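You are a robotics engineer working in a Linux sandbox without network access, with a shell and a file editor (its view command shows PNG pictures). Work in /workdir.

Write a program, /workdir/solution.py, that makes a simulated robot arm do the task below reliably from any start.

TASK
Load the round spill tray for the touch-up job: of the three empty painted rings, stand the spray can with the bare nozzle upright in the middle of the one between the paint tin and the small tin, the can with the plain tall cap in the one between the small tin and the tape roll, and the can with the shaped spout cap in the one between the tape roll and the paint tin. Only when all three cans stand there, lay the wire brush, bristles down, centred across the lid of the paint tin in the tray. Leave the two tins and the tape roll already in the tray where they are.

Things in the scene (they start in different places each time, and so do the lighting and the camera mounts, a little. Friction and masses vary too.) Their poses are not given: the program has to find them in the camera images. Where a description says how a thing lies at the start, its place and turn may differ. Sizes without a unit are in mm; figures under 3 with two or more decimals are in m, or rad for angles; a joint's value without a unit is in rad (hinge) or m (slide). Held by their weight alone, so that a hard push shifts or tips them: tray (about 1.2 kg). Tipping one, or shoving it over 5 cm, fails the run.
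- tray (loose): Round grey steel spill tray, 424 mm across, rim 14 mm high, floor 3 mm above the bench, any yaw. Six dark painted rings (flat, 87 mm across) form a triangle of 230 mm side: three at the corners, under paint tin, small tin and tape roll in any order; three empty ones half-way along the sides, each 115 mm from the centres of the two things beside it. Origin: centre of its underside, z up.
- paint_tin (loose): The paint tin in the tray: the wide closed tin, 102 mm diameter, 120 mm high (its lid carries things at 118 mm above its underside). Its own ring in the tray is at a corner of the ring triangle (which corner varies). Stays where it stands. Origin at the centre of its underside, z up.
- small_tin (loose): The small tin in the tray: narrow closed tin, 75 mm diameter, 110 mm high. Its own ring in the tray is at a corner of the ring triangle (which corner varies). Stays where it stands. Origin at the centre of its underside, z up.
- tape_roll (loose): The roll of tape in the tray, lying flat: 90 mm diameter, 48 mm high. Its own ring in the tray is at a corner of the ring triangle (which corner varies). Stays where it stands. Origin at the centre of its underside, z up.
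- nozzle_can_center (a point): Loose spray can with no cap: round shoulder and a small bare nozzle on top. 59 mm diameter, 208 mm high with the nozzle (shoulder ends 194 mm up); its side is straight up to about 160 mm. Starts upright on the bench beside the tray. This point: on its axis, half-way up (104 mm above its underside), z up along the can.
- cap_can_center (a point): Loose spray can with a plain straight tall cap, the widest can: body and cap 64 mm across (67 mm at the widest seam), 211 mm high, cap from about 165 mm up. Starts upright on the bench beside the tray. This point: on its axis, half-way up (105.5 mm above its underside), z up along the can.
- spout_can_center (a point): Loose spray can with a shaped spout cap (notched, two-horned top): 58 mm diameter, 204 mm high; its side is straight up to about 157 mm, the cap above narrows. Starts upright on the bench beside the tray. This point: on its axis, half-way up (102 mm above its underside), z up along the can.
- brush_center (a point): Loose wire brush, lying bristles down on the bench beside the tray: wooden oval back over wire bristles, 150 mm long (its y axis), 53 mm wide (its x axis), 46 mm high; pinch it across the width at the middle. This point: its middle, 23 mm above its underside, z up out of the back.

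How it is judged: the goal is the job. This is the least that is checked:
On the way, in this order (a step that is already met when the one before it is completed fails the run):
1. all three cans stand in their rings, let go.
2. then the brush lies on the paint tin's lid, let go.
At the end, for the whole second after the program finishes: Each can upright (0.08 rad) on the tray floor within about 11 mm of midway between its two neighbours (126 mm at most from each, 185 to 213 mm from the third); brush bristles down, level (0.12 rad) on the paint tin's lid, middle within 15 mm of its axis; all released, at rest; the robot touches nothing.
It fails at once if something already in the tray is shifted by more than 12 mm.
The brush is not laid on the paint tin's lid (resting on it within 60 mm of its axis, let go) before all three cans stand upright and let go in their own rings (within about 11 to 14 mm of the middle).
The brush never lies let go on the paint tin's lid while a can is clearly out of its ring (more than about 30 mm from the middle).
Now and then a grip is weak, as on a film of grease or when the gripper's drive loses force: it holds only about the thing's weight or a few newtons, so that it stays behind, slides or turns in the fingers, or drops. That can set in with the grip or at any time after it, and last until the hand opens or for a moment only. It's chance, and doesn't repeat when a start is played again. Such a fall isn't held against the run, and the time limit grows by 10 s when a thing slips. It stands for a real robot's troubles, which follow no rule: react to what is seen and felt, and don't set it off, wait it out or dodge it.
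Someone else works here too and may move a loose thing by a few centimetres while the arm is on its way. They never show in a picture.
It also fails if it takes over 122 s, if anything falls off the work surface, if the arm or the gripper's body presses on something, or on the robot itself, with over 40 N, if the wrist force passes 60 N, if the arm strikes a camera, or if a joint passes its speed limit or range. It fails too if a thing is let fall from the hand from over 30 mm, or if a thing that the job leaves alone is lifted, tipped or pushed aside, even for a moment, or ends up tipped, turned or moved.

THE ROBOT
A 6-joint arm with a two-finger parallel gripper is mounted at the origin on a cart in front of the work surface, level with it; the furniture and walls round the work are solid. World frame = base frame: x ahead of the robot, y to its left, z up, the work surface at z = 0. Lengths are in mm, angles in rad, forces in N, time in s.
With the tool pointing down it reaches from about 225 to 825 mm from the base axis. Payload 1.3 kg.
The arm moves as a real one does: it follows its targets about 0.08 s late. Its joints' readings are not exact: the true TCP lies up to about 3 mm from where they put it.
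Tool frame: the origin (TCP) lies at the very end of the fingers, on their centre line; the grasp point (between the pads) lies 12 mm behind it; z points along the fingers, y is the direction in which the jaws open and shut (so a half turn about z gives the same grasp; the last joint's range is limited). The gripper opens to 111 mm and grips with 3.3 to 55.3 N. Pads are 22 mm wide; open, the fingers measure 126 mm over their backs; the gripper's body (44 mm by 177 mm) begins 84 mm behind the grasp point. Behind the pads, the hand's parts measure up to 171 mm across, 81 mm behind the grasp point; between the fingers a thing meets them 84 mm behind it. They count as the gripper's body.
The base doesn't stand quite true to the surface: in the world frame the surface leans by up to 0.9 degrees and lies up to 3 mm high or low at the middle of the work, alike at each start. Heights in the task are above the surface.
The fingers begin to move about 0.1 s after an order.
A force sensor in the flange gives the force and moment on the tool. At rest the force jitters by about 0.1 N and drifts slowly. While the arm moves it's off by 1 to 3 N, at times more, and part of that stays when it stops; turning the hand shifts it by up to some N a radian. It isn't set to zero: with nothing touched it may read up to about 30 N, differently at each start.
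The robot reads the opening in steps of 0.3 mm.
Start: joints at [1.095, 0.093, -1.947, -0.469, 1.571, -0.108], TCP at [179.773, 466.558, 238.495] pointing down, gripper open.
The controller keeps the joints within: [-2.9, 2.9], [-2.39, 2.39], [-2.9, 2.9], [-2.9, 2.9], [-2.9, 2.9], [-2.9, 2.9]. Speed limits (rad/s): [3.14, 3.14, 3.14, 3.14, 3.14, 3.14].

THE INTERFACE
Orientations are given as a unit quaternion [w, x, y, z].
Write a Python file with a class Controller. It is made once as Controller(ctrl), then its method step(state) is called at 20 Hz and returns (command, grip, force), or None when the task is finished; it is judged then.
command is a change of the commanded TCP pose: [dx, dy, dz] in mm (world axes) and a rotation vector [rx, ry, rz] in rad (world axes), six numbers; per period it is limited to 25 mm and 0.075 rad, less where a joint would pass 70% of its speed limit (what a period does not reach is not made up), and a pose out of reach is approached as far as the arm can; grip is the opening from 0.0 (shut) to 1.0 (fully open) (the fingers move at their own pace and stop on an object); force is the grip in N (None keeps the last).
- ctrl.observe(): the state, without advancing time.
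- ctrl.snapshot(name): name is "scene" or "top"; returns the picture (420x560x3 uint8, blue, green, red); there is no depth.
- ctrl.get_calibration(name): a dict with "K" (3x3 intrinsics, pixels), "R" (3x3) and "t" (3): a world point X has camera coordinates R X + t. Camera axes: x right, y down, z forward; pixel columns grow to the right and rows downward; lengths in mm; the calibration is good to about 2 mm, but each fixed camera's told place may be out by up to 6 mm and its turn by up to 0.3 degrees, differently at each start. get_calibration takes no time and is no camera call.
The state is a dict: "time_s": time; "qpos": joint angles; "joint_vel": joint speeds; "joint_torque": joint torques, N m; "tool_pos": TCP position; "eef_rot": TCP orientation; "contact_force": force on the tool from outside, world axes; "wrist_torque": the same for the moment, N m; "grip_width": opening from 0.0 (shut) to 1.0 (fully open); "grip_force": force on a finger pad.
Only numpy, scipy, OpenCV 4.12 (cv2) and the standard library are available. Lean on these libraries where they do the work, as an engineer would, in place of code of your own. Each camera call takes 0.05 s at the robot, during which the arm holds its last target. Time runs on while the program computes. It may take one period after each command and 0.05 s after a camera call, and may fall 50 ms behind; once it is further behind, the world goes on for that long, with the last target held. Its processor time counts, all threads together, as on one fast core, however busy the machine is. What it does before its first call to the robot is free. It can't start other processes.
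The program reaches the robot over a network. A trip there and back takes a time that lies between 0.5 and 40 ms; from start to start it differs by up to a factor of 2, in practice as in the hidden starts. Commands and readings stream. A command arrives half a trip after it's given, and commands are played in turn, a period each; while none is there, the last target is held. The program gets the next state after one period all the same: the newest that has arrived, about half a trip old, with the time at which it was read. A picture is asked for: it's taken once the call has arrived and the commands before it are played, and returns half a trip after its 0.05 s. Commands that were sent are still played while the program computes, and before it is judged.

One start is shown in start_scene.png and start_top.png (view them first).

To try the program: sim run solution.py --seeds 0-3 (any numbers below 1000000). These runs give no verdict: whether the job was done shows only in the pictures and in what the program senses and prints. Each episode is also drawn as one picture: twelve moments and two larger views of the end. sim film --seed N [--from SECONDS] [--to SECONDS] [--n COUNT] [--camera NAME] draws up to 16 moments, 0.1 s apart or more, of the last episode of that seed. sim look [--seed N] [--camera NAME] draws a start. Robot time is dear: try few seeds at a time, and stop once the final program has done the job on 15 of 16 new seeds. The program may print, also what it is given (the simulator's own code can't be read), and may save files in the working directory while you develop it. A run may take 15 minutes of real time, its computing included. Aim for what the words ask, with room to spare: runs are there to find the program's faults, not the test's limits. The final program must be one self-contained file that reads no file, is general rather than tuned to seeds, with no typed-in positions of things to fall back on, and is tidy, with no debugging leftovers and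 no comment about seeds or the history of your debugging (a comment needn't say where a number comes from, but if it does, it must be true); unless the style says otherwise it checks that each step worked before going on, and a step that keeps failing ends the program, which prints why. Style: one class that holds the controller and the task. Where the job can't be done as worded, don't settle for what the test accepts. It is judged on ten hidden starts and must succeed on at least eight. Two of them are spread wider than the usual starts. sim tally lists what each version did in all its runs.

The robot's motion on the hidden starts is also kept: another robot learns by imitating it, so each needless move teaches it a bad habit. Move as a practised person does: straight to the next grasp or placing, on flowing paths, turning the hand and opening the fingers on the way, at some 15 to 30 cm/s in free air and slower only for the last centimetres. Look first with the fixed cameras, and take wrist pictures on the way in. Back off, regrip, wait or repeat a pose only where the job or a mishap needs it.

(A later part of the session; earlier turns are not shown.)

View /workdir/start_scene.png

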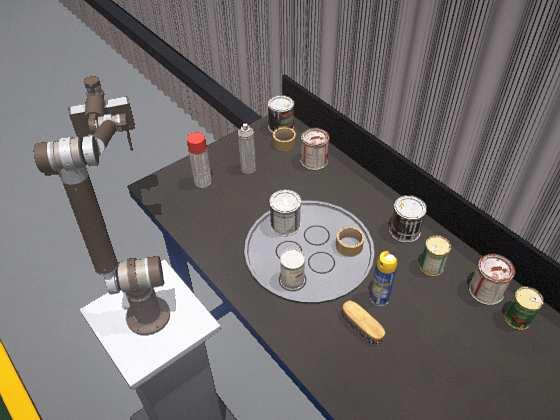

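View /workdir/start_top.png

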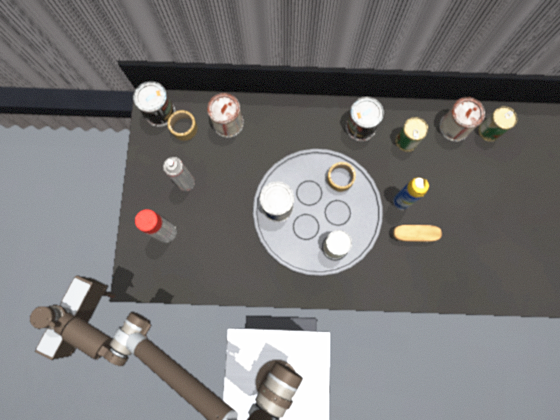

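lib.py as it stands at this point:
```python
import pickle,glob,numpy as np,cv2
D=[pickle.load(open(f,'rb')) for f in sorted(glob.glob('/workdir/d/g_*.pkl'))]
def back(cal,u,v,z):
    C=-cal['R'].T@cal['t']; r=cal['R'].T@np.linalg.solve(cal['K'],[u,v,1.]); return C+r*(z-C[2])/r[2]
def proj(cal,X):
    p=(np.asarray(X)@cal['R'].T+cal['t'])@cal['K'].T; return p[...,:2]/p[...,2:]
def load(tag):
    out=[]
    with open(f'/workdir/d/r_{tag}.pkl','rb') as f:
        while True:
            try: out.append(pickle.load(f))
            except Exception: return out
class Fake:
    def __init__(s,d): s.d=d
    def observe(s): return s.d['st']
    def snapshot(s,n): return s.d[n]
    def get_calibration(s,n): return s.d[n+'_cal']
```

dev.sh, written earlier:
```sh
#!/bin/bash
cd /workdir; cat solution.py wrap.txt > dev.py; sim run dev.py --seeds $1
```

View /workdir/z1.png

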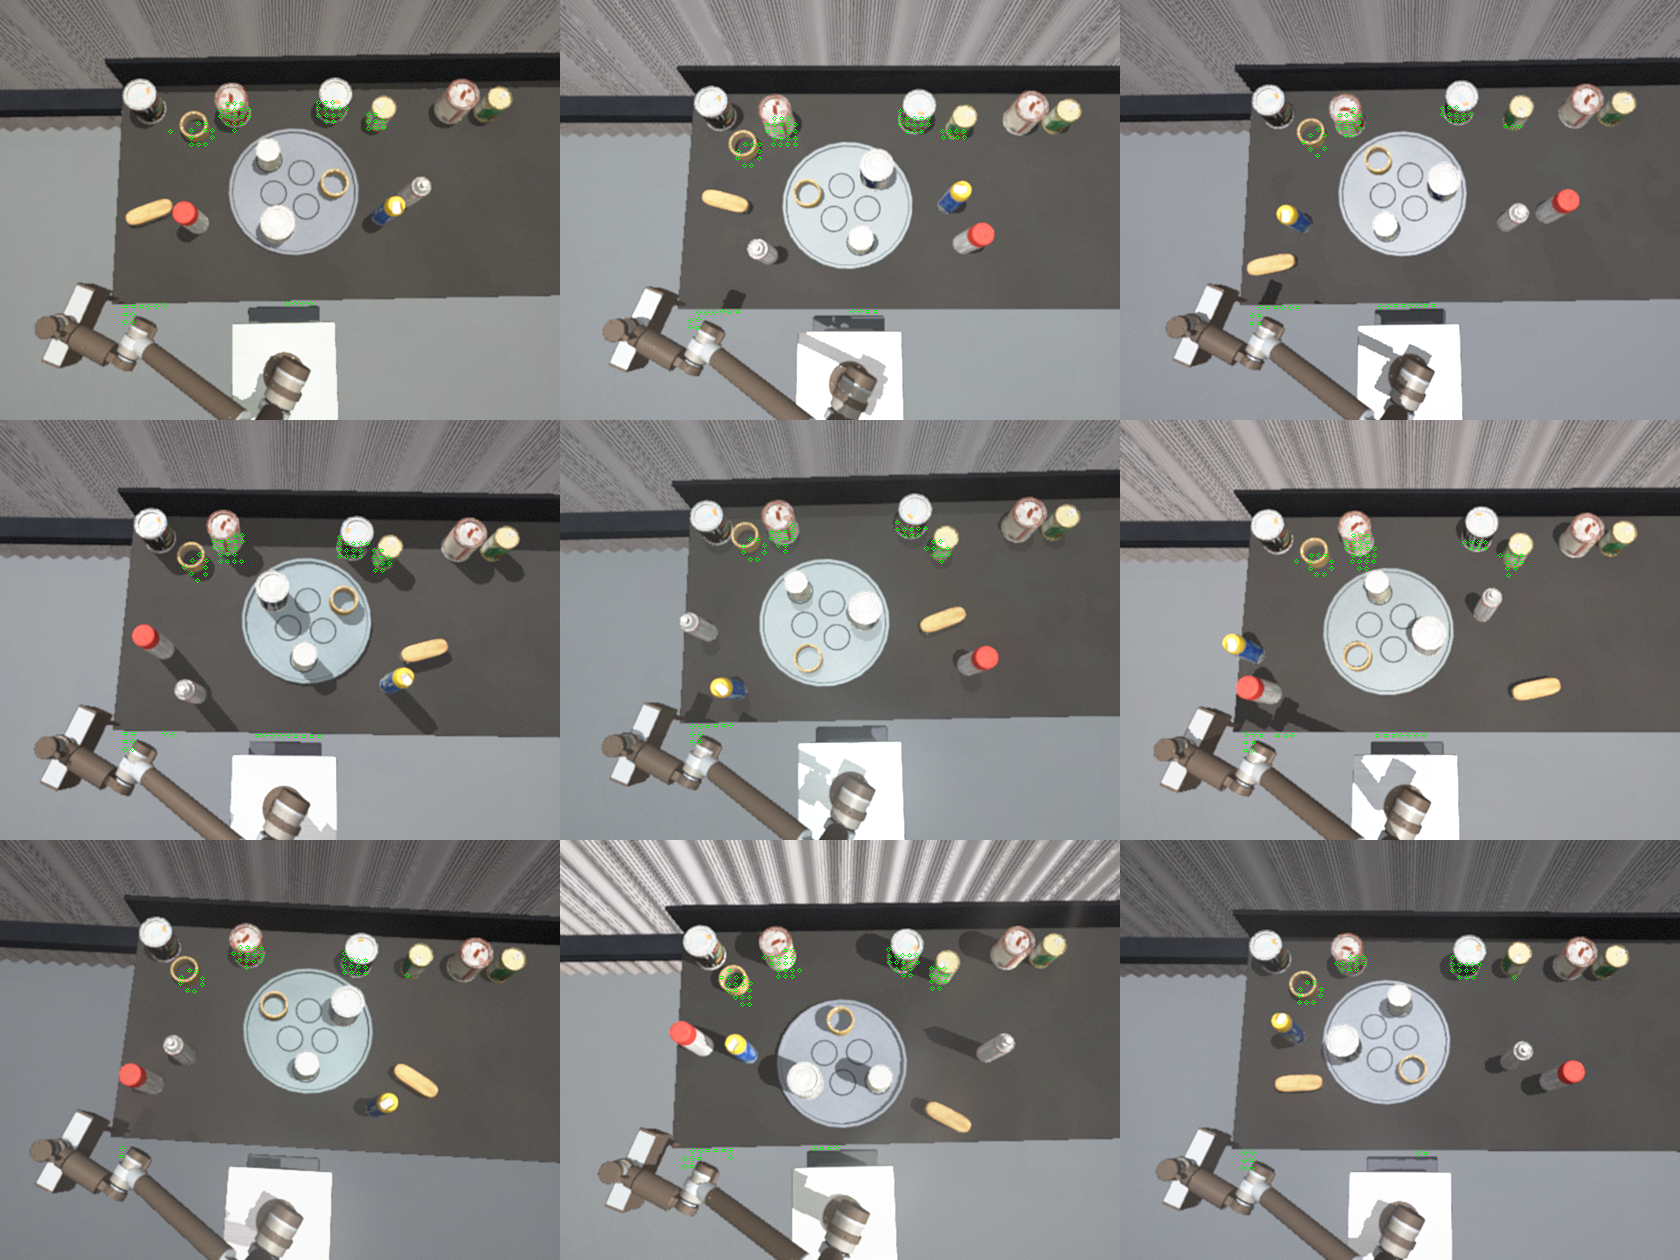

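```bash
cd /workdir; ./dev.sh 0-1
```

```text
seed 0: ran (29.82 s, 0.33 s of it while the program computed)
  peaks (forces smoothed over 0.04 s; joint_speed as a share of its limit): {'wrist_N': 6.74, 'joint_speed': 0.49}
  printed:
    log 521269
      0.0 s:       plate top [7.3 0.7 0. ] 0.64 0.64
      0.0 s:       plate scene [ 6.8 15.2  0. ] 0.62 0.58
      1.4 s: approach nozzle moved [-0.  0.  0.] (np.float64(0.46), np.float64(0.97))
      1.4 s:    cap miss 427.3 (np.float64(0.51), np.float64(1.0))
      1.6 s:    spout miss 352.0 (np.float64(0.38), np.float64(0.91))
      2.7 s:       plate top [-0.7 -1.1  0. ] 0.64 0.58
      2.7 s:       plate scene [-2.8 -6.2  0. ] 0.59 0.36
      2.7 s: grasp nozzle off [  -0.4    2.5 -128.5] (np.float64(0.45), np.float64(0.48))
      3.2 s: width 56.3
      4.7 s: tray moved [1.  1.3 0. ] (np.float64(0.6), np.float64(0.62))
      5.7 s: touch [2.  1.8 0.1] 5.1
      5.7 s:       plate top [-3.4 -2.6  0. ] 0.53 0.52
      5.7 s:       plate scene [-3.3 -6.4  0. ] 0.62 0.40
      7.5 s: approach spout moved [1.8 3.2 0. ] (np.float64(0.34), np.float64(0.62))
      7.5 s:    nozzle miss 2.4 (np.float64(0.25), np.float64(0.83))
      7.6 s:    cap miss 424.9 (np.float64(0.54), np.float64(0.85))
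      8.8 s:       plate top [-0. -1.  0.] 0.58 0.34
      8.8 s:       plate scene [-3.2 -2.6  0. ] 0.61 0.41
      8.8 s: grasp spout off [   3.4    3.7 -125.3] (np.float64(0.3), np.float64(0.33))
      9.3 s: width 57.3
     10.7 s: tray moved [2.9 3.  0. ] (np.float64(0.62), np.float64(0.7))
     12.3 s: touch [ 2.8 -0.6  0. ] 5.3
     12.3 s:       plate top [ 0.1 -2.3  0. ] 0.56 0.39
     12.3 s:       plate scene [ 3.7 -0.6  0. ] 0.60 0.36
     14.8 s: approach cap moved [0.3 0.1 0. ] (np.float64(0.49), np.float64(0.7))
     14.8 s:    nozzle miss 2.4 (np.float64(0.3), np.float64(0.67))
     14.9 s:    spout miss 4.8 (np.float64(0.35), np.float64(0.59))
     16.1 s:       plate top [ 0.9 -1.4  0. ] 0.54 0.25
     16.1 s:       plate scene [-2.1 -0.4  0. ] 0.63 0.46
     16.1 s: grasp cap off [   1.1    1.4 -131.5] (np.float64(0.5), np.float64(0.46))
     16.5 s: width 64.1
     18.2 s: tray moved [-0.3  0.6  0. ] (np.float64(0.61), np.float64(0.51))
     19.7 s: touch [ 2.7 -2.1  0.1] 4.1
     19.8 s:       plate top [-1.   0.1  0. ] 0.56 0.64
     19.8 s:       plate scene [-0.5 -0.7  0. ] 0.61 0.40
     21.4 s: approach brush moved [1.6 3.2 0. ] (np.float64(0.61), np.float64(0.92))
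     21.4 s:    nozzle miss 1.7 (np.float64(0.27), np.float64(1.0))
     21.6 s:    cap miss 3.2 (np.float64(0.43), np.float64(0.91))
     21.6 s:    spout miss 4.5 (np.float64(0.37), np.float64(0.79))
     23.3 s:       plate top [1.2 0.5 0. ] 0.64 0.55
     23.3 s:       plate scene [ 3.1 -0.2  0. ] 0.61 0.35
     23.3 s: grasp brush off [ -2.2  -3.3 -21.2] (np.float64(0.47), np.float64(0.45))
     23.8 s: width 49.5
     25.9 s: tray moved [-0.3 -0.1  0. ] (np.float64(0.6), np.float64(0.48))
     27.3 s: touch [2.7 0.7 0.3] 4.4
     27.3 s:       plate top [ 0.9 -1.7  0. ] 0.50 0.21
     27.3 s:       plate scene [4.7 2.2 0. ] 0.61 0.35
    Done: nozzle 5.0 mm, cap 3.4 mm, spout 4.2 mm, brush 3.6 mm
seed 1: ran (29.52 s, 0.53 s of it while the program computed)
  peaks (forces smoothed over 0.04 s; joint_speed as a share of its limit): {'wrist_N': 7.45, 'joint_speed': 0.47}
  printed:
    log 488589
      0.0 s:       plate top [-1.6  4.3  0. ] 0.65 0.64
      0.0 s:       plate scene [6.1 6.3 0. ] 0.64 0.62
      1.7 s: approach cap moved [ 0.1 -0.2  0. ] (np.float64(0.55), np.float64(0.9))
      1.7 s:    nozzle miss 432.2 (np.float64(0.56), np.float64(0.95))
      1.9 s:    spout miss 246.7 (np.float64(0.38), np.float64(1.0))
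      3.0 s:       plate top [-1.4  0.4  0. ] 0.65 0.58
      3.0 s:       plate scene [ 0.2 -2.5  0. ] 0.63 0.37
      3.0 s: grasp cap off [  -0.7    0.6 -131.4] (np.float64(0.52), np.float64(0.46))
      3.4 s: width 64.1
      4.8 s: tray moved [0.5 0.3 0. ] (np.float64(0.61), np.float64(0.74))
      6.3 s: touch [ 2.3 -1.3  0.2] 4.6
      6.3 s:       plate top [-0.7 -2.6  0. ] 0.52 0.24
      6.3 s:       plate scene [ 2.4 -2.9  0. ] 0.63 0.44
      8.5 s: approach spout moved [-0.9  1.9  0. ] (np.float64(0.36), np.float64(0.71))
      8.5 s:    nozzle miss 430.0 (np.float64(0.55), np.float64(0.71))
      8.7 s:    cap miss 0.3 (np.float64(0.42), np.float64(0.63))
      9.9 s:       plate top [-3.5  1.2  0. ] 0.68 0.62
      9.9 s:       plate scene [-5.1  0.7  0. ] 0.64 0.39
      9.9 s: grasp spout off [ 1.700e+00 -1.000e-01 -1.254e+02] (np.float64(0.32), np.float64(0.35))
     10.4 s: width 56.3
     11.6 s: tray moved [ 1.5 -0.   0. ] (np.float64(0.57), np.float64(0.58))
     12.6 s: touch [ 2.1 -3.6  0.1] 5.3
     12.6 s:       plate top [-1.1 -0.7  0. ] 0.63 0.66
     12.6 s:       plate scene [-2.8  0.1  0. ] 0.59 0.40
     14.7 s: approach nozzle moved [3.9 0.3 0. ] (np.float64(0.54), np.float64(0.52))
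     14.7 s:    cap miss 1.7 (np.float64(0.4), np.float64(0.57))
     14.8 s:    spout miss 3.8 (np.float64(0.37), np.float64(0.76))
     16.0 s:       plate top [-0.6  0.   0. ] 0.68 0.62
     16.0 s:       plate scene [-1.2  0.   0. ] 0.65 0.39
     16.0 s: grasp nozzle off [  -0.7   -1.4 -128.5] (np.float64(0.44), np.float64(0.37))
     16.5 s: width 56.0
     18.0 s: tray moved [1.  0.2 0. ] (np.float64(0.57), np.float64(0.59))
     20.0 s: touch [ 3.1 -1.7 -0.1] 6.8
     20.0 s:       plate top [0.4 0.5 0. ] 0.58 0.43
     20.0 s:       plate scene [0.3 0.5 0. ] 0.65 0.49
     21.5 s: approach brush moved [1.5 0.6 0. ] (np.float64(0.64), np.float64(1.0))
     21.5 s:    nozzle miss 5.3 (np.float64(0.38), np.float64(0.89))
     21.7 s:    cap miss 0.2 (np.float64(0.43), np.float64(0.98))
     21.7 s:    spout miss 2.9 (np.float64(0.37), np.float64(1.0))
     23.5 s:       plate top [ 2.2 -0.2  0. ] 0.57 0.29
     23.5 s:       plate scene [1.6 1.3 0. ] 0.59 0.28
     23.5 s: grasp brush off [ -1.1  -0.9 -20.9] (np.float64(0.57), np.float64(0.47))
     24.0 s: width 49.5
     25.6 s: tray moved [-0.2 -0.1  0. ] (np.float64(0.59), np.float64(0.59))
     26.9 s: touch [1.4 0.7 0.2] 6.9
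     27.0 s:       plate top [-1.6  0.7  0. ] 0.49 0.45
     27.0 s:       plate scene [0.7 1.5 0. ] 0.63 0.51
    Done: nozzle 6.6 mm, cap 0.4 mm, spout 2.9 mm, brush 3.9 mm
seed 0 drawn, picture: /workdir/pics/film_30_0.png
seed 1 drawn, picture: /workdir/pics/film_30_1.png
2 run
```

View /workdir/pics/film_30_0.png

```bash
cd /workdir; cat > tr.py <<'E'
from lib import *
import sys
L=load(sys.argv[1]);a,b=map(float,sys.argv[2:4]);prev=None
np.set_printoptions(suppress=True,linewidth=200)
for r in L:
    if r[0]=='pic' and a<=r[3]['time_s']<=b: print('pic',r[1],round(r[3]['time_s'],2))
    if r[0]=='st':
        st=r[1]
        if a<=st['time_s']<=b and prev: print('%.2f'%st['time_s'],st['tool_pos'].round(1),(r[2]-st['tool_pos']).round(1),'v%4.0f'%(np.linalg.norm(st['tool_pos']-prev['tool_pos'])/(st['time_s']-prev['time_s']+1e-9)),'w%.1f/%.0f'%(st['grip_width']*111,r[3]),'g%.1f'%st['grip_force'],st['contact_force'].round(1),st['wrist_torque'].round(2),r[4],'%d'%(r[5]*1000))
        prev=st
E
python3 tr.py 521269 7.0 13.5
```

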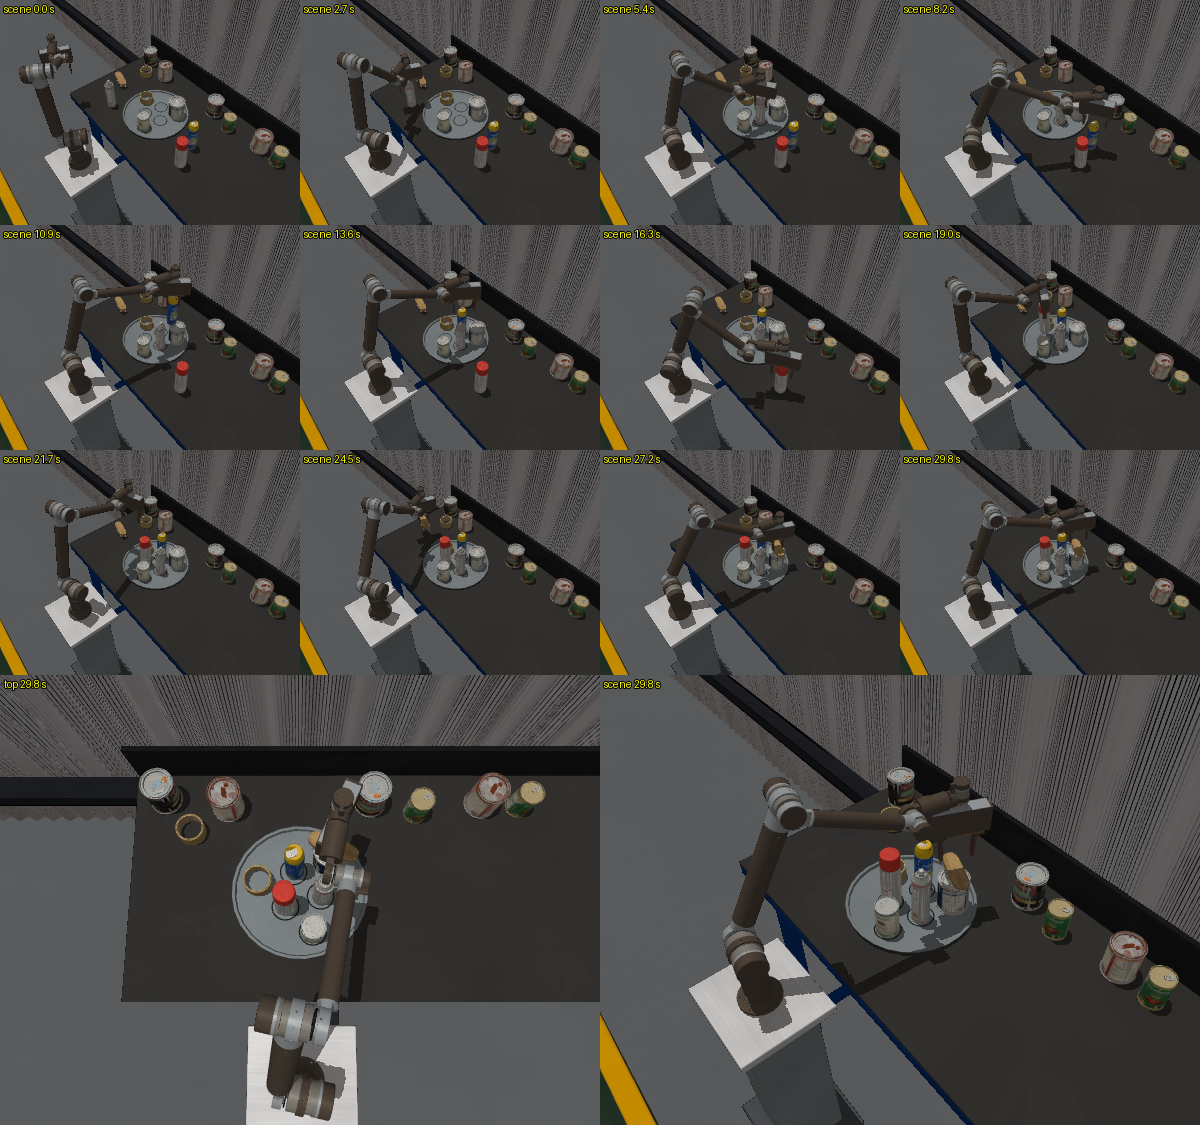

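```text
7.03 [ 538.3 -119.9  243.7] [  3.1 -34.8  -1.6] v 253 w111.0/111 g0.0 [ 7.4  1.4 -7.8] [-0.02 -0.24 -0.07] None 0
7.08 [ 538.8 -132.8  243.6] [  3.5 -34.5  -1.5] v 257 w111.0/111 g0.0 [ 6.9  2.5 -7.9] [-0.02 -0.22 -0.07] None 0
7.13 [ 539.5 -145.4  243.8] [  3.4 -34.2  -1.6] v 254 w111.0/111 g0.0 [ 6.2  2.6 -7.1] [-0.01 -0.24 -0.06] None 0
7.18 [ 540.3 -158.   243.9] [  3.4 -34.2  -1.7] v 251 w111.0/111 g0.0 [ 6.4  3.  -7.5] [-0.01 -0.24 -0.07] None 0
7.23 [ 541.1 -170.5  243.9] [  3.3 -34.2  -1.8] v 250 w111.0/111 g0.0 [ 6.9  3.6 -8.5] [ 0.   -0.24 -0.08] None 0
7.28 [ 541.8 -182.9  243.9] [  3.3 -34.2  -1.7] v 250 w111.0/111 g0.0 [ 6.9  2.1 -8.3] [-0.01 -0.24 -0.07] None 0
7.33 [ 542.6 -195.4  243.9] [  3.3 -34.2  -1.8] v 250 w111.0/111 g0.0 [ 6.9  2.1 -8.2] [-0.01 -0.23 -0.07] None 0
7.38 [ 543.4 -207.8  243.9] [  3.2 -34.2  -1.8] v 249 w111.0/111 g0.0 [ 7.   2.3 -7.9] [-0.01 -0.24 -0.06] None 0
7.43 [ 544.2 -220.3  243.9] [  3.2 -34.2  -1.8] v 249 w111.0/111 g0.0 [ 6.8  2.6 -7.9] [-0.04 -0.25 -0.08] None 0
pic top 7.53
pic scene 7.58
7.48 [ 545.  -232.7  243.9] [  3.2 -34.2  -1.8] v 249 w111.0/111 g0.0 [ 6.7  2.9 -8. ] [-0.01 -0.23 -0.08] None 44
7.63 [ 541.8 -261.6  243.4] [  7.2 -17.2  -1.3] v 194 w111.0/111 g0.0 [ 4.5  1.5 -8.6] [-0.02 -0.12 -0.12] None 11
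7.68 [ 548.  -259.   243.6] [  2.  -31.   -1.8] v 135 w111.0/111 g0.0 [ 6.2  3.5 -7.5] [ 0.12 -0.28 -0.07] None 0
7.73 [ 552.2 -263.1  243.5] [ -1.2 -36.5  -2.9] v 118 w111.0/111 g0.0 [ 8.4  8.5 -7.7] [ 0.44 -0.41 -0.06] None 0
7.78 [ 551.5 -278.3  243.1] [  0.4 -29.1  -5.7] v 303 w111.0/111 g0.0 [ 7.4  3.3 -8.2] [ 0.01 -0.26 -0.06] None 0
7.83 [ 549.9 -293.9  242.3] [  2.7 -19.2 -10.3] v 314 w111.0/111 g0.0 [ 7.2  3.  -7.3] [-0.01 -0.25 -0.07] None 0
7.88 [ 548.1 -307.6  240.4] [  4.9  -9.2 -16.2] v 279 w111.0/111 g0.0 [ 4.9 -1.1 -6.3] [-0.35 -0.09 -0.07] None 0
7.93 [ 549.8 -312.   235.8] [  3.4  -6.8 -21.2] v 133 w111.0/111 g0.0 [ 6.3  2.4 -6.8] [-0.12 -0.2  -0.07] None 0
7.98 [ 552.8 -313.4  228.9] [  0.4  -6.3 -25. ] v 152 w111.0/111 g0.0 [ 5.5  2.3 -8. ] [ 0.02 -0.2  -0.08] None 0
8.03 [ 554.8 -317.7  222.3] [ -1.5  -2.2 -29.3] v 162 w111.0/111 g0.0 [ 7.4  1.4 -7.7] [-0.04 -0.28 -0.07] None 0
8.08 [ 554.6 -322.   214.4] [ -1.4   2.2 -32.3] v 181 w111.0/111 g0.0 [ 7.1  2.6 -6.4] [-0.02 -0.27 -0.07] None 0
8.13 [ 554.7 -322.9  203.5] [ -1.5   3.  -32.4] v 218 w111.0/111 g0.0 [ 6.4  1.5 -7.7] [-0.01 -0.25 -0.08] None 0
8.18 [ 554.7 -322.2  191.7] [ -1.5   2.3 -31.5] v 238 w111.0/111 g0.0 [ 6.6  2.7 -7.9] [ 0.01 -0.22 -0.08] None 0
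8.23 [ 555.6 -320.8  180.5] [ -2.4   0.9 -31. ] v 225 w111.0/111 g0.0 [ 6.5  1.9 -7.1] [-0.02 -0.23 -0.06] None 0
8.28 [ 556.5 -320.1  169.8] [ -3.2   0.2 -29.9] v 215 w111.0/111 g0.0 [ 7.2  2.5 -8. ] [ 0.01 -0.24 -0.07] None 0
8.33 [ 556.6 -319.9  159. ] [ -3.4   0.  -26.9] v 216 w111.0/111 g0.0 [ 7.   0.6 -7.1] [-0.03 -0.24 -0.07] None 0
8.38 [ 556.3 -319.8  148.5] [ -3.1  -0.  -21.8] v 210 w111.0/111 g0.0 [ 6.   2.2 -7.4] [ 0.   -0.22 -0.07] None 0
8.43 [ 555.9 -319.8  139.3] [ -2.7  -0.  -15.7] v 184 w111.0/111 g0.0 [ 6.1  1.4 -8.4] [-0.03 -0.22 -0.07] None 0
8.48 [ 555.5 -319.9  132.2] [ -2.3   0.  -10. ] v 141 w111.0/111 g0.0 [ 6.7  1.8 -8.1] [-0.01 -0.24 -0.07] None 0
8.53 [ 555.4 -320.   127.7] [-2.2  0.1 -5.7] v  91 w111.0/111 g0.0 [ 6.9  2.9 -8.9] [-0.01 -0.24 -0.08] None 0
8.58 [ 555.3 -320.   125.3] [-2.   0.1 -3.3] v  49 w111.0/111 g0.0 [ 6.7  2.3 -8.8] [-0.02 -0.23 -0.07] None 0
8.63 [ 555.1 -320.1  124.3] [-1.9  0.2 -2.3] v  20 w111.0/111 g0.0 [ 6.6  1.6 -8.6] [-0.02 -0.23 -0.07] None 0
8.68 [ 555.  -320.2  124.1] [-1.8  0.4 -2.1] v   6 w111.0/111 g0.0 [ 6.5  1.9 -8.1] [-0.01 -0.23 -0.07] None 0
8.73 [ 554.8 -320.3  124. ] [-1.6  0.4 -2. ] v   4 w111.0/111 g0.0 [ 7.   2.1 -7.6] [-0.02 -0.24 -0.07] None 0
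8.78 [ 554.5 -320.1  123.6] [-1.3  0.2 -1.6] v   9 w111.0/0 g0.0 [ 7.2  2.2 -7.9] [-0.01 -0.24 -0.05] None 0
pic top 8.88
pic scene 8.93
8.83 [ 554.2 -320.   123.3] [-1.   0.2 -1.3] v  10 w111.0/0 g0.0 [ 6.6  2.2 -8. ] [-0.01 -0.23 -0.06] None 39
8.98 [ 553.7 -319.9  122.8] [-0.5  0.  -0.8] v   4 w101.3/0 g0.0 [ 6.5  1.8 -7.5] [-0.03 -0.22 -0.07] None 0
9.03 [ 553.6 -319.9  122.7] [-0.4 -0.  -0.7] v   3 w93.9/0 g0.0 [ 6.5  1.7 -7.6] [-0.03 -0.23 -0.07] None 0
9.08 [ 553.6 -319.8  122.6] [-0.4 -0.1 -0.7] v   2 w86.1/0 g0.0 [ 6.2  1.8 -7.8] [-0.03 -0.23 -0.07] None 0
9.13 [ 553.5 -319.8  122.6] [-0.3 -0.1 -0.6] v   2 w78.3/0 g0.0 [ 6.4  1.9 -7.8] [-0.01 -0.23 -0.06] None 0
9.18 [ 553.5 -319.8  122.6] [-0.2 -0.1 -0.6] v   1 w70.2/0 g0.0 [ 6.3  1.8 -7.7] [-0.02 -0.23 -0.06] None 0
9.23 [ 553.5 -319.8  122.5] [-0.3 -0.1 -0.5] v   1 w62.5/0 g0.0 [ 6.3  2.  -7.6] [-0.02 -0.22 -0.06] None 0
9.28 [ 553.6 -319.7  122.3] [-0.4 -0.2 -0.1] v   5 w57.3/0 g24.0 [ 6.8  2.1 -7.1] [-0.05 -0.27 -0.06] spout 6
9.33 [ 553.6 -319.7  122.3] [-0.4 -0.1  1.2] v   1 w57.3/0 g24.0 [ 6.4  2.4 -6.7] [ 0.04 -0.17 -0.07] spout 0
9.38 [ 553.6 -319.7  122.3] [-0.4 -0.1  4.1] v   0 w57.3/0 g24.0 [ 6.7  2.6 -6.9] [ 0.04 -0.19 -0.07] spout 0
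9.43 [ 553.6 -319.7  122.3] [-0.3  0.   9.4] v   0 w57.3/0 g24.0 [ 6.5  2.2 -6.7] [ 0.03 -0.19 -0.07] spout 0
9.48 [ 553.2 -319.8  122.3] [ 0.7  0.8 16.8] v   8 w57.3/0 g24.0 [ 8.4  1.3 -5.9] [-0.26 -0.57 -0.06] spout 0
9.53 [ 551.1 -318.9  122.6] [ 4.2  1.8 25.8] v  47 w57.3/0 g24.0 [ 8.   1.4 -8.7] [-0.15 -0.43 -0.07] spout 0
9.58 [ 548.1 -317.1  123.7] [ 9.7  3.6 34.8] v  74 w57.3/0 g24.0 [  6.3   2.4 -11.5] [ 0.01 -0.18 -0.07] spout 0
9.63 [ 546.9 -316.5  129. ] [14.7  8.6 40. ] v 109 w57.3/0 g24.0 [  6.8   2.1 -12. ] [ 0.01 -0.17 -0.07] spout 0
9.68 [ 547.6 -317.4  139. ] [19.  17.1 40.5] v 200 w57.3/0 g24.0 [  6.3   0.4 -10.9] [-0.21 -0.16 -0.07] spout 0
9.73 [ 551.3 -314.7  150.7] [21.1 23.8 39.2] v 251 w57.3/0 g24.0 [  6.2   1.  -10.2] [-0.13 -0.24 -0.08] spout 0
9.78 [ 556.3 -308.8  161.9] [22.4 28.5 38.4] v 273 w57.3/0 g24.0 [ 6.   1.  -9.8] [-0.18 -0.2  -0.06] spout 0
9.83 [ 562.1 -300.3  172.3] [22.9 31.3 38.5] v 292 w57.3/0 g24.0 [ 6.6  2.2 -9.8] [-0.04 -0.28 -0.06] spout 0
9.88 [ 568.1 -290.7  182.5] [22.7 33.1 38.8] v 305 w57.3/0 g24.0 [  5.4   1.2 -10.4] [-0.08 -0.22 -0.07] spout 0
9.93 [ 574.6 -279.9  192.7] [21.7 33.8 39. ] v 325 w57.3/0 g24.0 [  5.1   2.6 -11.1] [-0.07 -0.23 -0.06] spout 0
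9.98 [ 581.1 -268.3  203.1] [20.3 33.9 39.1] v 337 w57.3/0 g24.0 [  5.2   3.3 -11.1] [-0.03 -0.28 -0.07] spout 0
10.03 [ 587.4 -256.5  213.5] [18.6 33.8 38.8] v 339 w57.3/0 g24.0 [  6.7   4.4 -11.4] [-0.01 -0.27 -0.06] spout 0
10.08 [ 593.3 -244.4  223.9] [17.  33.5 37.7] v 339 w57.3/0 g24.0 [ 6.5  3.5 -9.9] [ 0.02 -0.26 -0.07] spout 0
10.13 [ 598.8 -232.3  234.2] [15.4 33.3 34.9] v 336 w57.3/0 g24.0 [  6.9   3.  -11.6] [-0.02 -0.27 -0.07] spout 0
10.18 [ 603.9 -220.3  244.1] [13.6 33.2 30.2] v 328 w57.3/0 g24.0 [ 5.6  3.9 -9.6] [ 0.01 -0.24 -0.08] spout 0
10.23 [ 608.5 -208.3  252.9] [12.  33.2 24.3] v 312 w57.3/0 g24.0 [ 4.6  4.  -8.9] [-0.01 -0.26 -0.06] spout 0
10.28 [ 612.6 -196.5  259.9] [10.5 33.5 18.6] v 286 w57.3/0 g24.0 [ 5.3  2.6 -9.1] [-0.   -0.26 -0.07] spout 0
10.33 [ 616.  -184.7  264.5] [ 9.2 33.8 14.3] v 262 w57.3/0 g24.0 [ 6.3  2.7 -9.7] [ 0.01 -0.25 -0.07] spout 0
10.38 [ 618.7 -172.7  266.6] [ 8.2 34.  12.2] v 250 w57.3/0 g24.0 [ 5.3  2.9 -9.8] [-0.01 -0.24 -0.06] spout 0
10.43 [ 621.  -160.5  267. ] [ 7.3 34.2 11.7] v 247 w57.3/0 g24.0 [  5.5   3.4 -10.3] [ 0.01 -0.2  -0.06] spout 0
10.48 [ 623.7 -148.6  267.8] [ 5.5 34.6 11. ] v 245 w57.3/0 g24.0 [  5.7   3.1 -10.1] [ 0.02 -0.22 -0.05] spout 0
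10.53 [ 626.3 -136.8  269.6] [ 3.4 35.3  9.2] v 245 w57.3/0 g24.0 [ 5.9  2.7 -9.4] [-0.01 -0.24 -0.06] spout 0
10.58 [ 627.9 -124.7  271.1] [ 1.8 35.7  7.6] v 245 w57.3/0 g24.0 [ 5.1  3.1 -8.6] [ 0.02 -0.24 -0.07] spout 0
10.63 [ 628.5 -112.4  271.2] [ 0.9 36.   7.5] v 247 w57.3/0 g24.0 [ 6.2  1.8 -9.6] [ 0.01 -0.25 -0.06] spout 0
10.68 [628.5 -99.9 270.7] [ 0.1 36.1  8.1] v 251 w57.3/0 g24.0 [ 5.7  3.3 -8.7] [ 0.03 -0.22 -0.06] spout 0
pic top 10.78
pic scene 10.83
10.73 [628.4 -87.3 270.4] [-0.9 36.4  8.4] v 251 w57.3/0 g24.0 [  5.1   2.8 -10.4] [ 0.03 -0.21 -0.06] spout 43
10.88 [629.2 -55.2 272.2] [-3.  17.4  6.6] v 214 w57.3/0 g24.0 [ 5.2  8.9 -9.5] [ 0.8  -0.34 -0.06] spout 0
10.93 [627.2 -60.8 273.5] [-2.5 36.3  5. ] v 121 w57.3/0 g24.0 [  4.6   1.6 -10.9] [-0.21 -0.2  -0.05] spout 0
10.98 [625.3 -59.3 274.6] [-2.3 47.6  2.6] v  52 w57.3/0 g24.0 [  4.2  -2.9 -10.1] [-0.57 -0.19 -0.05] spout 0
11.03 [624.7 -43.6 275. ] [-3.4 43.4 -0.8] v 315 w57.3/0 g24.0 [ 4.6  2.  -9.4] [-0.02 -0.19 -0.06] spout 0
11.08 [624.  -22.7 274.7] [-4.4 31.9 -5.7] v 419 w57.3/0 g24.0 [  4.4   4.2 -10.6] [ 0.27 -0.21 -0.06] spout 0
11.13 [622.7  -5.6 273.1] [ -4.4  21.7 -11.7] v 343 w57.3/0 g24.0 [ 3.4  4.9 -8.6] [ 0.07 -0.15 -0.05] spout 0
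11.18 [621.2   6.8 269.7] [ -4.   13.6 -17.5] v 259 w57.3/0 g24.0 [ 3.3  7.5 -9.7] [ 0.47 -0.19 -0.06] spout 0
11.23 [619.5  11.6 263.9] [ -2.9  11.1 -22. ] v 154 w57.3/0 g24.0 [ 3.6  4.8 -9.1] [ 0.05 -0.19 -0.05] spout 0
11.28 [617.3  16.4 257.1] [ -0.9   7.2 -25.6] v 174 w57.3/0 g24.0 [  2.9   4.2 -10.2] [ 0.07 -0.1  -0.05] spout 0
11.33 [616.7  21.6 250.4] [ -0.5   2.2 -29.5] v 170 w57.3/0 g24.0 [ 2.3  4.5 -9. ] [ 0.08 -0.11 -0.04] spout 0
11.38 [616.8  24.4 241.9] [ -0.6  -0.6 -31.4] v 180 w57.3/0 g24.0 [ 3.5  5.1 -8.6] [ 0.21 -0.21 -0.05] spout 0
11.43 [616.1  24.  231.1] [  0.2  -0.3 -31.2] v 215 w57.3/0 g24.0 [  3.6   4.  -10.8] [ 0.09 -0.12 -0.05] spout 0
11.48 [615.8  23.5 220.1] [  0.5   0.3 -30.6] v 222 w57.3/0 g24.0 [  3.4   4.1 -11. ] [ 0.06 -0.14 -0.05] spout 0
11.53 [615.8  22.8 209.6] [  0.5   1.  -30.7] v 210 w57.3/0 g24.0 [ 3.4  3.8 -9.7] [ 0.07 -0.13 -0.05] spout 0
11.58 [616.   22.  199.3] [  0.2   1.7 -30.9] v 205 w57.3/0 g24.0 [ 3.3  4.4 -9.9] [ 0.08 -0.15 -0.05] spout 0
11.63 [616.1  21.4 188.9] [  0.1   2.4 -30.8] v 209 w57.3/0 g24.0 [ 3.3  3.3 -8.3] [ 0.06 -0.15 -0.05] spout 0
11.68 [616.1  20.9 178.4] [  0.1   2.9 -29.5] v 211 w57.3/0 g24.0 [ 3.8  3.3 -8.6] [ 0.08 -0.16 -0.06] spout 0
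11.73 [616.1  20.6 167.9] [  0.2   3.1 -26.5] v 209 w57.3/0 g24.0 [ 4.5  3.  -9.6] [ 0.05 -0.16 -0.05] spout 0
11.78 [615.9  20.6 157.9] [  0.3   3.1 -23.1] v 199 w57.3/0 g24.0 [  4.5   3.4 -10.1] [ 0.08 -0.18 -0.06] spout 0
11.83 [615.6  20.6 149.1] [  0.6   3.1 -18.5] v 176 w57.3/0 g24.0 [  3.    3.6 -10.8] [ 0.08 -0.15 -0.05] spout 0
11.88 [615.6  20.7 142. ] [  0.6   3.1 -13.9] v 143 w57.3/0 g24.0 [  3.6   3.3 -10.6] [ 0.07 -0.18 -0.06] spout 0
11.93 [615.6  20.6 136.5] [ 0.7  3.1 -9.9] v 110 w57.3/0 g24.0 [  4.5   3.8 -10.4] [ 0.09 -0.15 -0.05] spout 0
11.98 [615.8  20.7 132.7] [ 0.5  3.  -7.4] v  75 w57.3/0 g24.0 [  3.7   3.6 -10.3] [ 0.04 -0.15 -0.05] spout 0
12.03 [616.2  21.1 130.4] [ 0.1  2.6 -6.3] v  47 w57.3/0 g24.0 [  3.5   3.6 -10.6] [ 0.08 -0.16 -0.05] spout 0
12.08 [616.6  21.5 128.9] [-0.3  2.3 -6. ] v  33 w57.3/0 g24.0 [ 3.7  4.3 -9.6] [ 0.08 -0.16 -0.05] spout 0
12.13 [616.8  21.7 127.3] [-0.5  2.  -5.7] v  31 w57.3/0 g24.0 [ 3.6  4.2 -9.9] [ 0.09 -0.17 -0.05] spout 0
12.18 [616.7  21.9 125.6] [-0.5  1.8 -5.3] v  35 w57.3/0 g24.0 [  3.6   4.3 -10. ] [ 0.07 -0.16 -0.05] spout 0
12.23 [617.2  22.5 124.6] [-0.9  1.2 -5.5] v  25 w57.3/0 g24.0 [ 2.6  4.5 -7.4] [ 0.09  0.01 -0.05] spout 0
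12.28 [618.1  23.  124.6] [-1.9  0.7  0. ] v  21 w57.3/94 g24.0 [ 2.   4.2 -4.3] [ 0.12  0.29 -0.04] None 0
pic top 12.39
pic scene 12.44
12.33 [618.8  23.5 124.6] [-2.6  0.3 -0. ] v  16 w57.3/94 g24.0 [ 3.   4.8 -2.4] [ 0.12  0.26 -0.06] None 30
12.49 [614.7  22.6 120.4] [1.5 1.2 4.2] v  37 w68.3/94 g0.0 [ 3.7  4.8 -9.4] [ 0.09 -0.15 -0.07] None 0
12.54 [616.2  23.  122.6] [0.1 0.8 2.3] v  53 w75.7/111 g0.0 [ 4.   4.6 -6.8] [ 0.08 -0.2  -0.05] None 1
12.59 [615.8  23.  122.3] [0.4 0.7 3.9] v  10 w83.5/111 g0.0 [ 3.2  4.8 -7.3] [ 0.07 -0.16 -0.06] None 0
12.64 [614.4  23.3 120.4] [1.8 0.5 8.8] v  48 w90.0/111 g0.0 [ 2.9  4.5 -9.2] [ 0.08 -0.13 -0.06] None 0
12.69 [614.9  23.3 121.6] [ 1.3  0.5 13. ] v  27 w96.1/111 g0.0 [ 3.8  4.1 -7.6] [ 0.07 -0.22 -0.06] None 0
12.74 [613.6  23.4 122.4] [ 2.7  0.3 19.9] v  32 w103.2/111 g0.0 [ 3.4  4.3 -8. ] [ 0.08 -0.15 -0.06] None 0
12.79 [611.9  23.6 124.4] [ 4.4  0.1 27.3] v  52 w108.4/111 g0.0 [  3.2   4.7 -10.2] [ 0.07 -0.16 -0.05] None 0
12.84 [612.   23.7 130.9] [ 4.3  0.1 31.2] v 130 w110.0/111 g0.0 [ 2.5  4.3 -9.1] [ 0.07 -0.16 -0.06] None 0
12.89 [613.   23.7 140.6] [ 3.2  0.1 32.2] v 195 w110.7/111 g0.0 [ 3.2  3.7 -8.7] [ 0.07 -0.19 -0.05] None 0
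12.94 [613.7  23.7 151.2] [ 2.6  0.1 32.3] v 213 w111.0/111 g0.0 [ 3.6  3.8 -8.4] [ 0.06 -0.18 -0.06] None 0
12.99 [614.   23.7 162. ] [ 2.3  0.1 32.2] v 216 w111.0/111 g0.0 [ 3.2  3.4 -8.2] [ 0.07 -0.16 -0.06] None 0
13.04 [614.2  23.7 172.9] [ 2.1  0.  32. ] v 218 w111.0/111 g0.0 [ 4.1  3.8 -7.7] [ 0.06 -0.19 -0.05] None 0
13.09 [614.3  23.7 183.8] [ 1.9 -0.1 31.6] v 217 w111.0/111 g0.0 [ 3.7  4.5 -8.7] [ 0.06 -0.16 -0.05] None 0
13.14 [614.4  23.7 194.5] [ 1.4 -0.9 30.3] v 215 w111.0/111 g0.0 [ 3.9  3.2 -8.1] [ 0.06 -0.17 -0.05] None 0
13.19 [614.5  23.7 205.1] [ 0.4 -2.9 27.4] v 212 w111.0/111 g0.0 [ 3.8  4.5 -7.7] [ 0.06 -0.17 -0.05] None 0
13.24 [614.4  23.7 215.3] [-1.4 -6.6 22.6] v 203 w111.0/111 g0.0 [ 3.1  4.2 -8.6] [ 0.06 -0.16 -0.06] None 0
13.29 [614.   23.7 224.3] [ -3.8 -12.3  16.6] v 180 w111.0/111 g0.0 [ 3.9  4.2 -8.1] [ 0.07 -0.19 -0.06] None 0
13.34 [612.8  23.6 231.3] [ -6.5 -20.   10.9] v 142 w111.0/111 g0.0 [ 3.9  4.5 -7.2] [ 0.08 -0.18 -0.05] None 0
13.39 [610.5  24.  236. ] [ -9.  -29.9   6.5] v 104 w111.0/111 g0.0 [ 3.8  8.5 -7.7] [ 0.5  -0.12 -0.05] None 0
13.44 [609.   15.6 240.2] [-12.7 -32.2   2.2] v 191 w111.0/111 g0.0 [ 3.6  6.7 -7.4] [ 0.19 -0.21 -0.05] None 0
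13.49 [605.9   3.7 243.8] [-15.3 -31.7  -1.3] v 255 w111.0/111 g0.0 [ 3.   4.9 -7.1] [ 0.07 -0.19 -0.06] None 0
```

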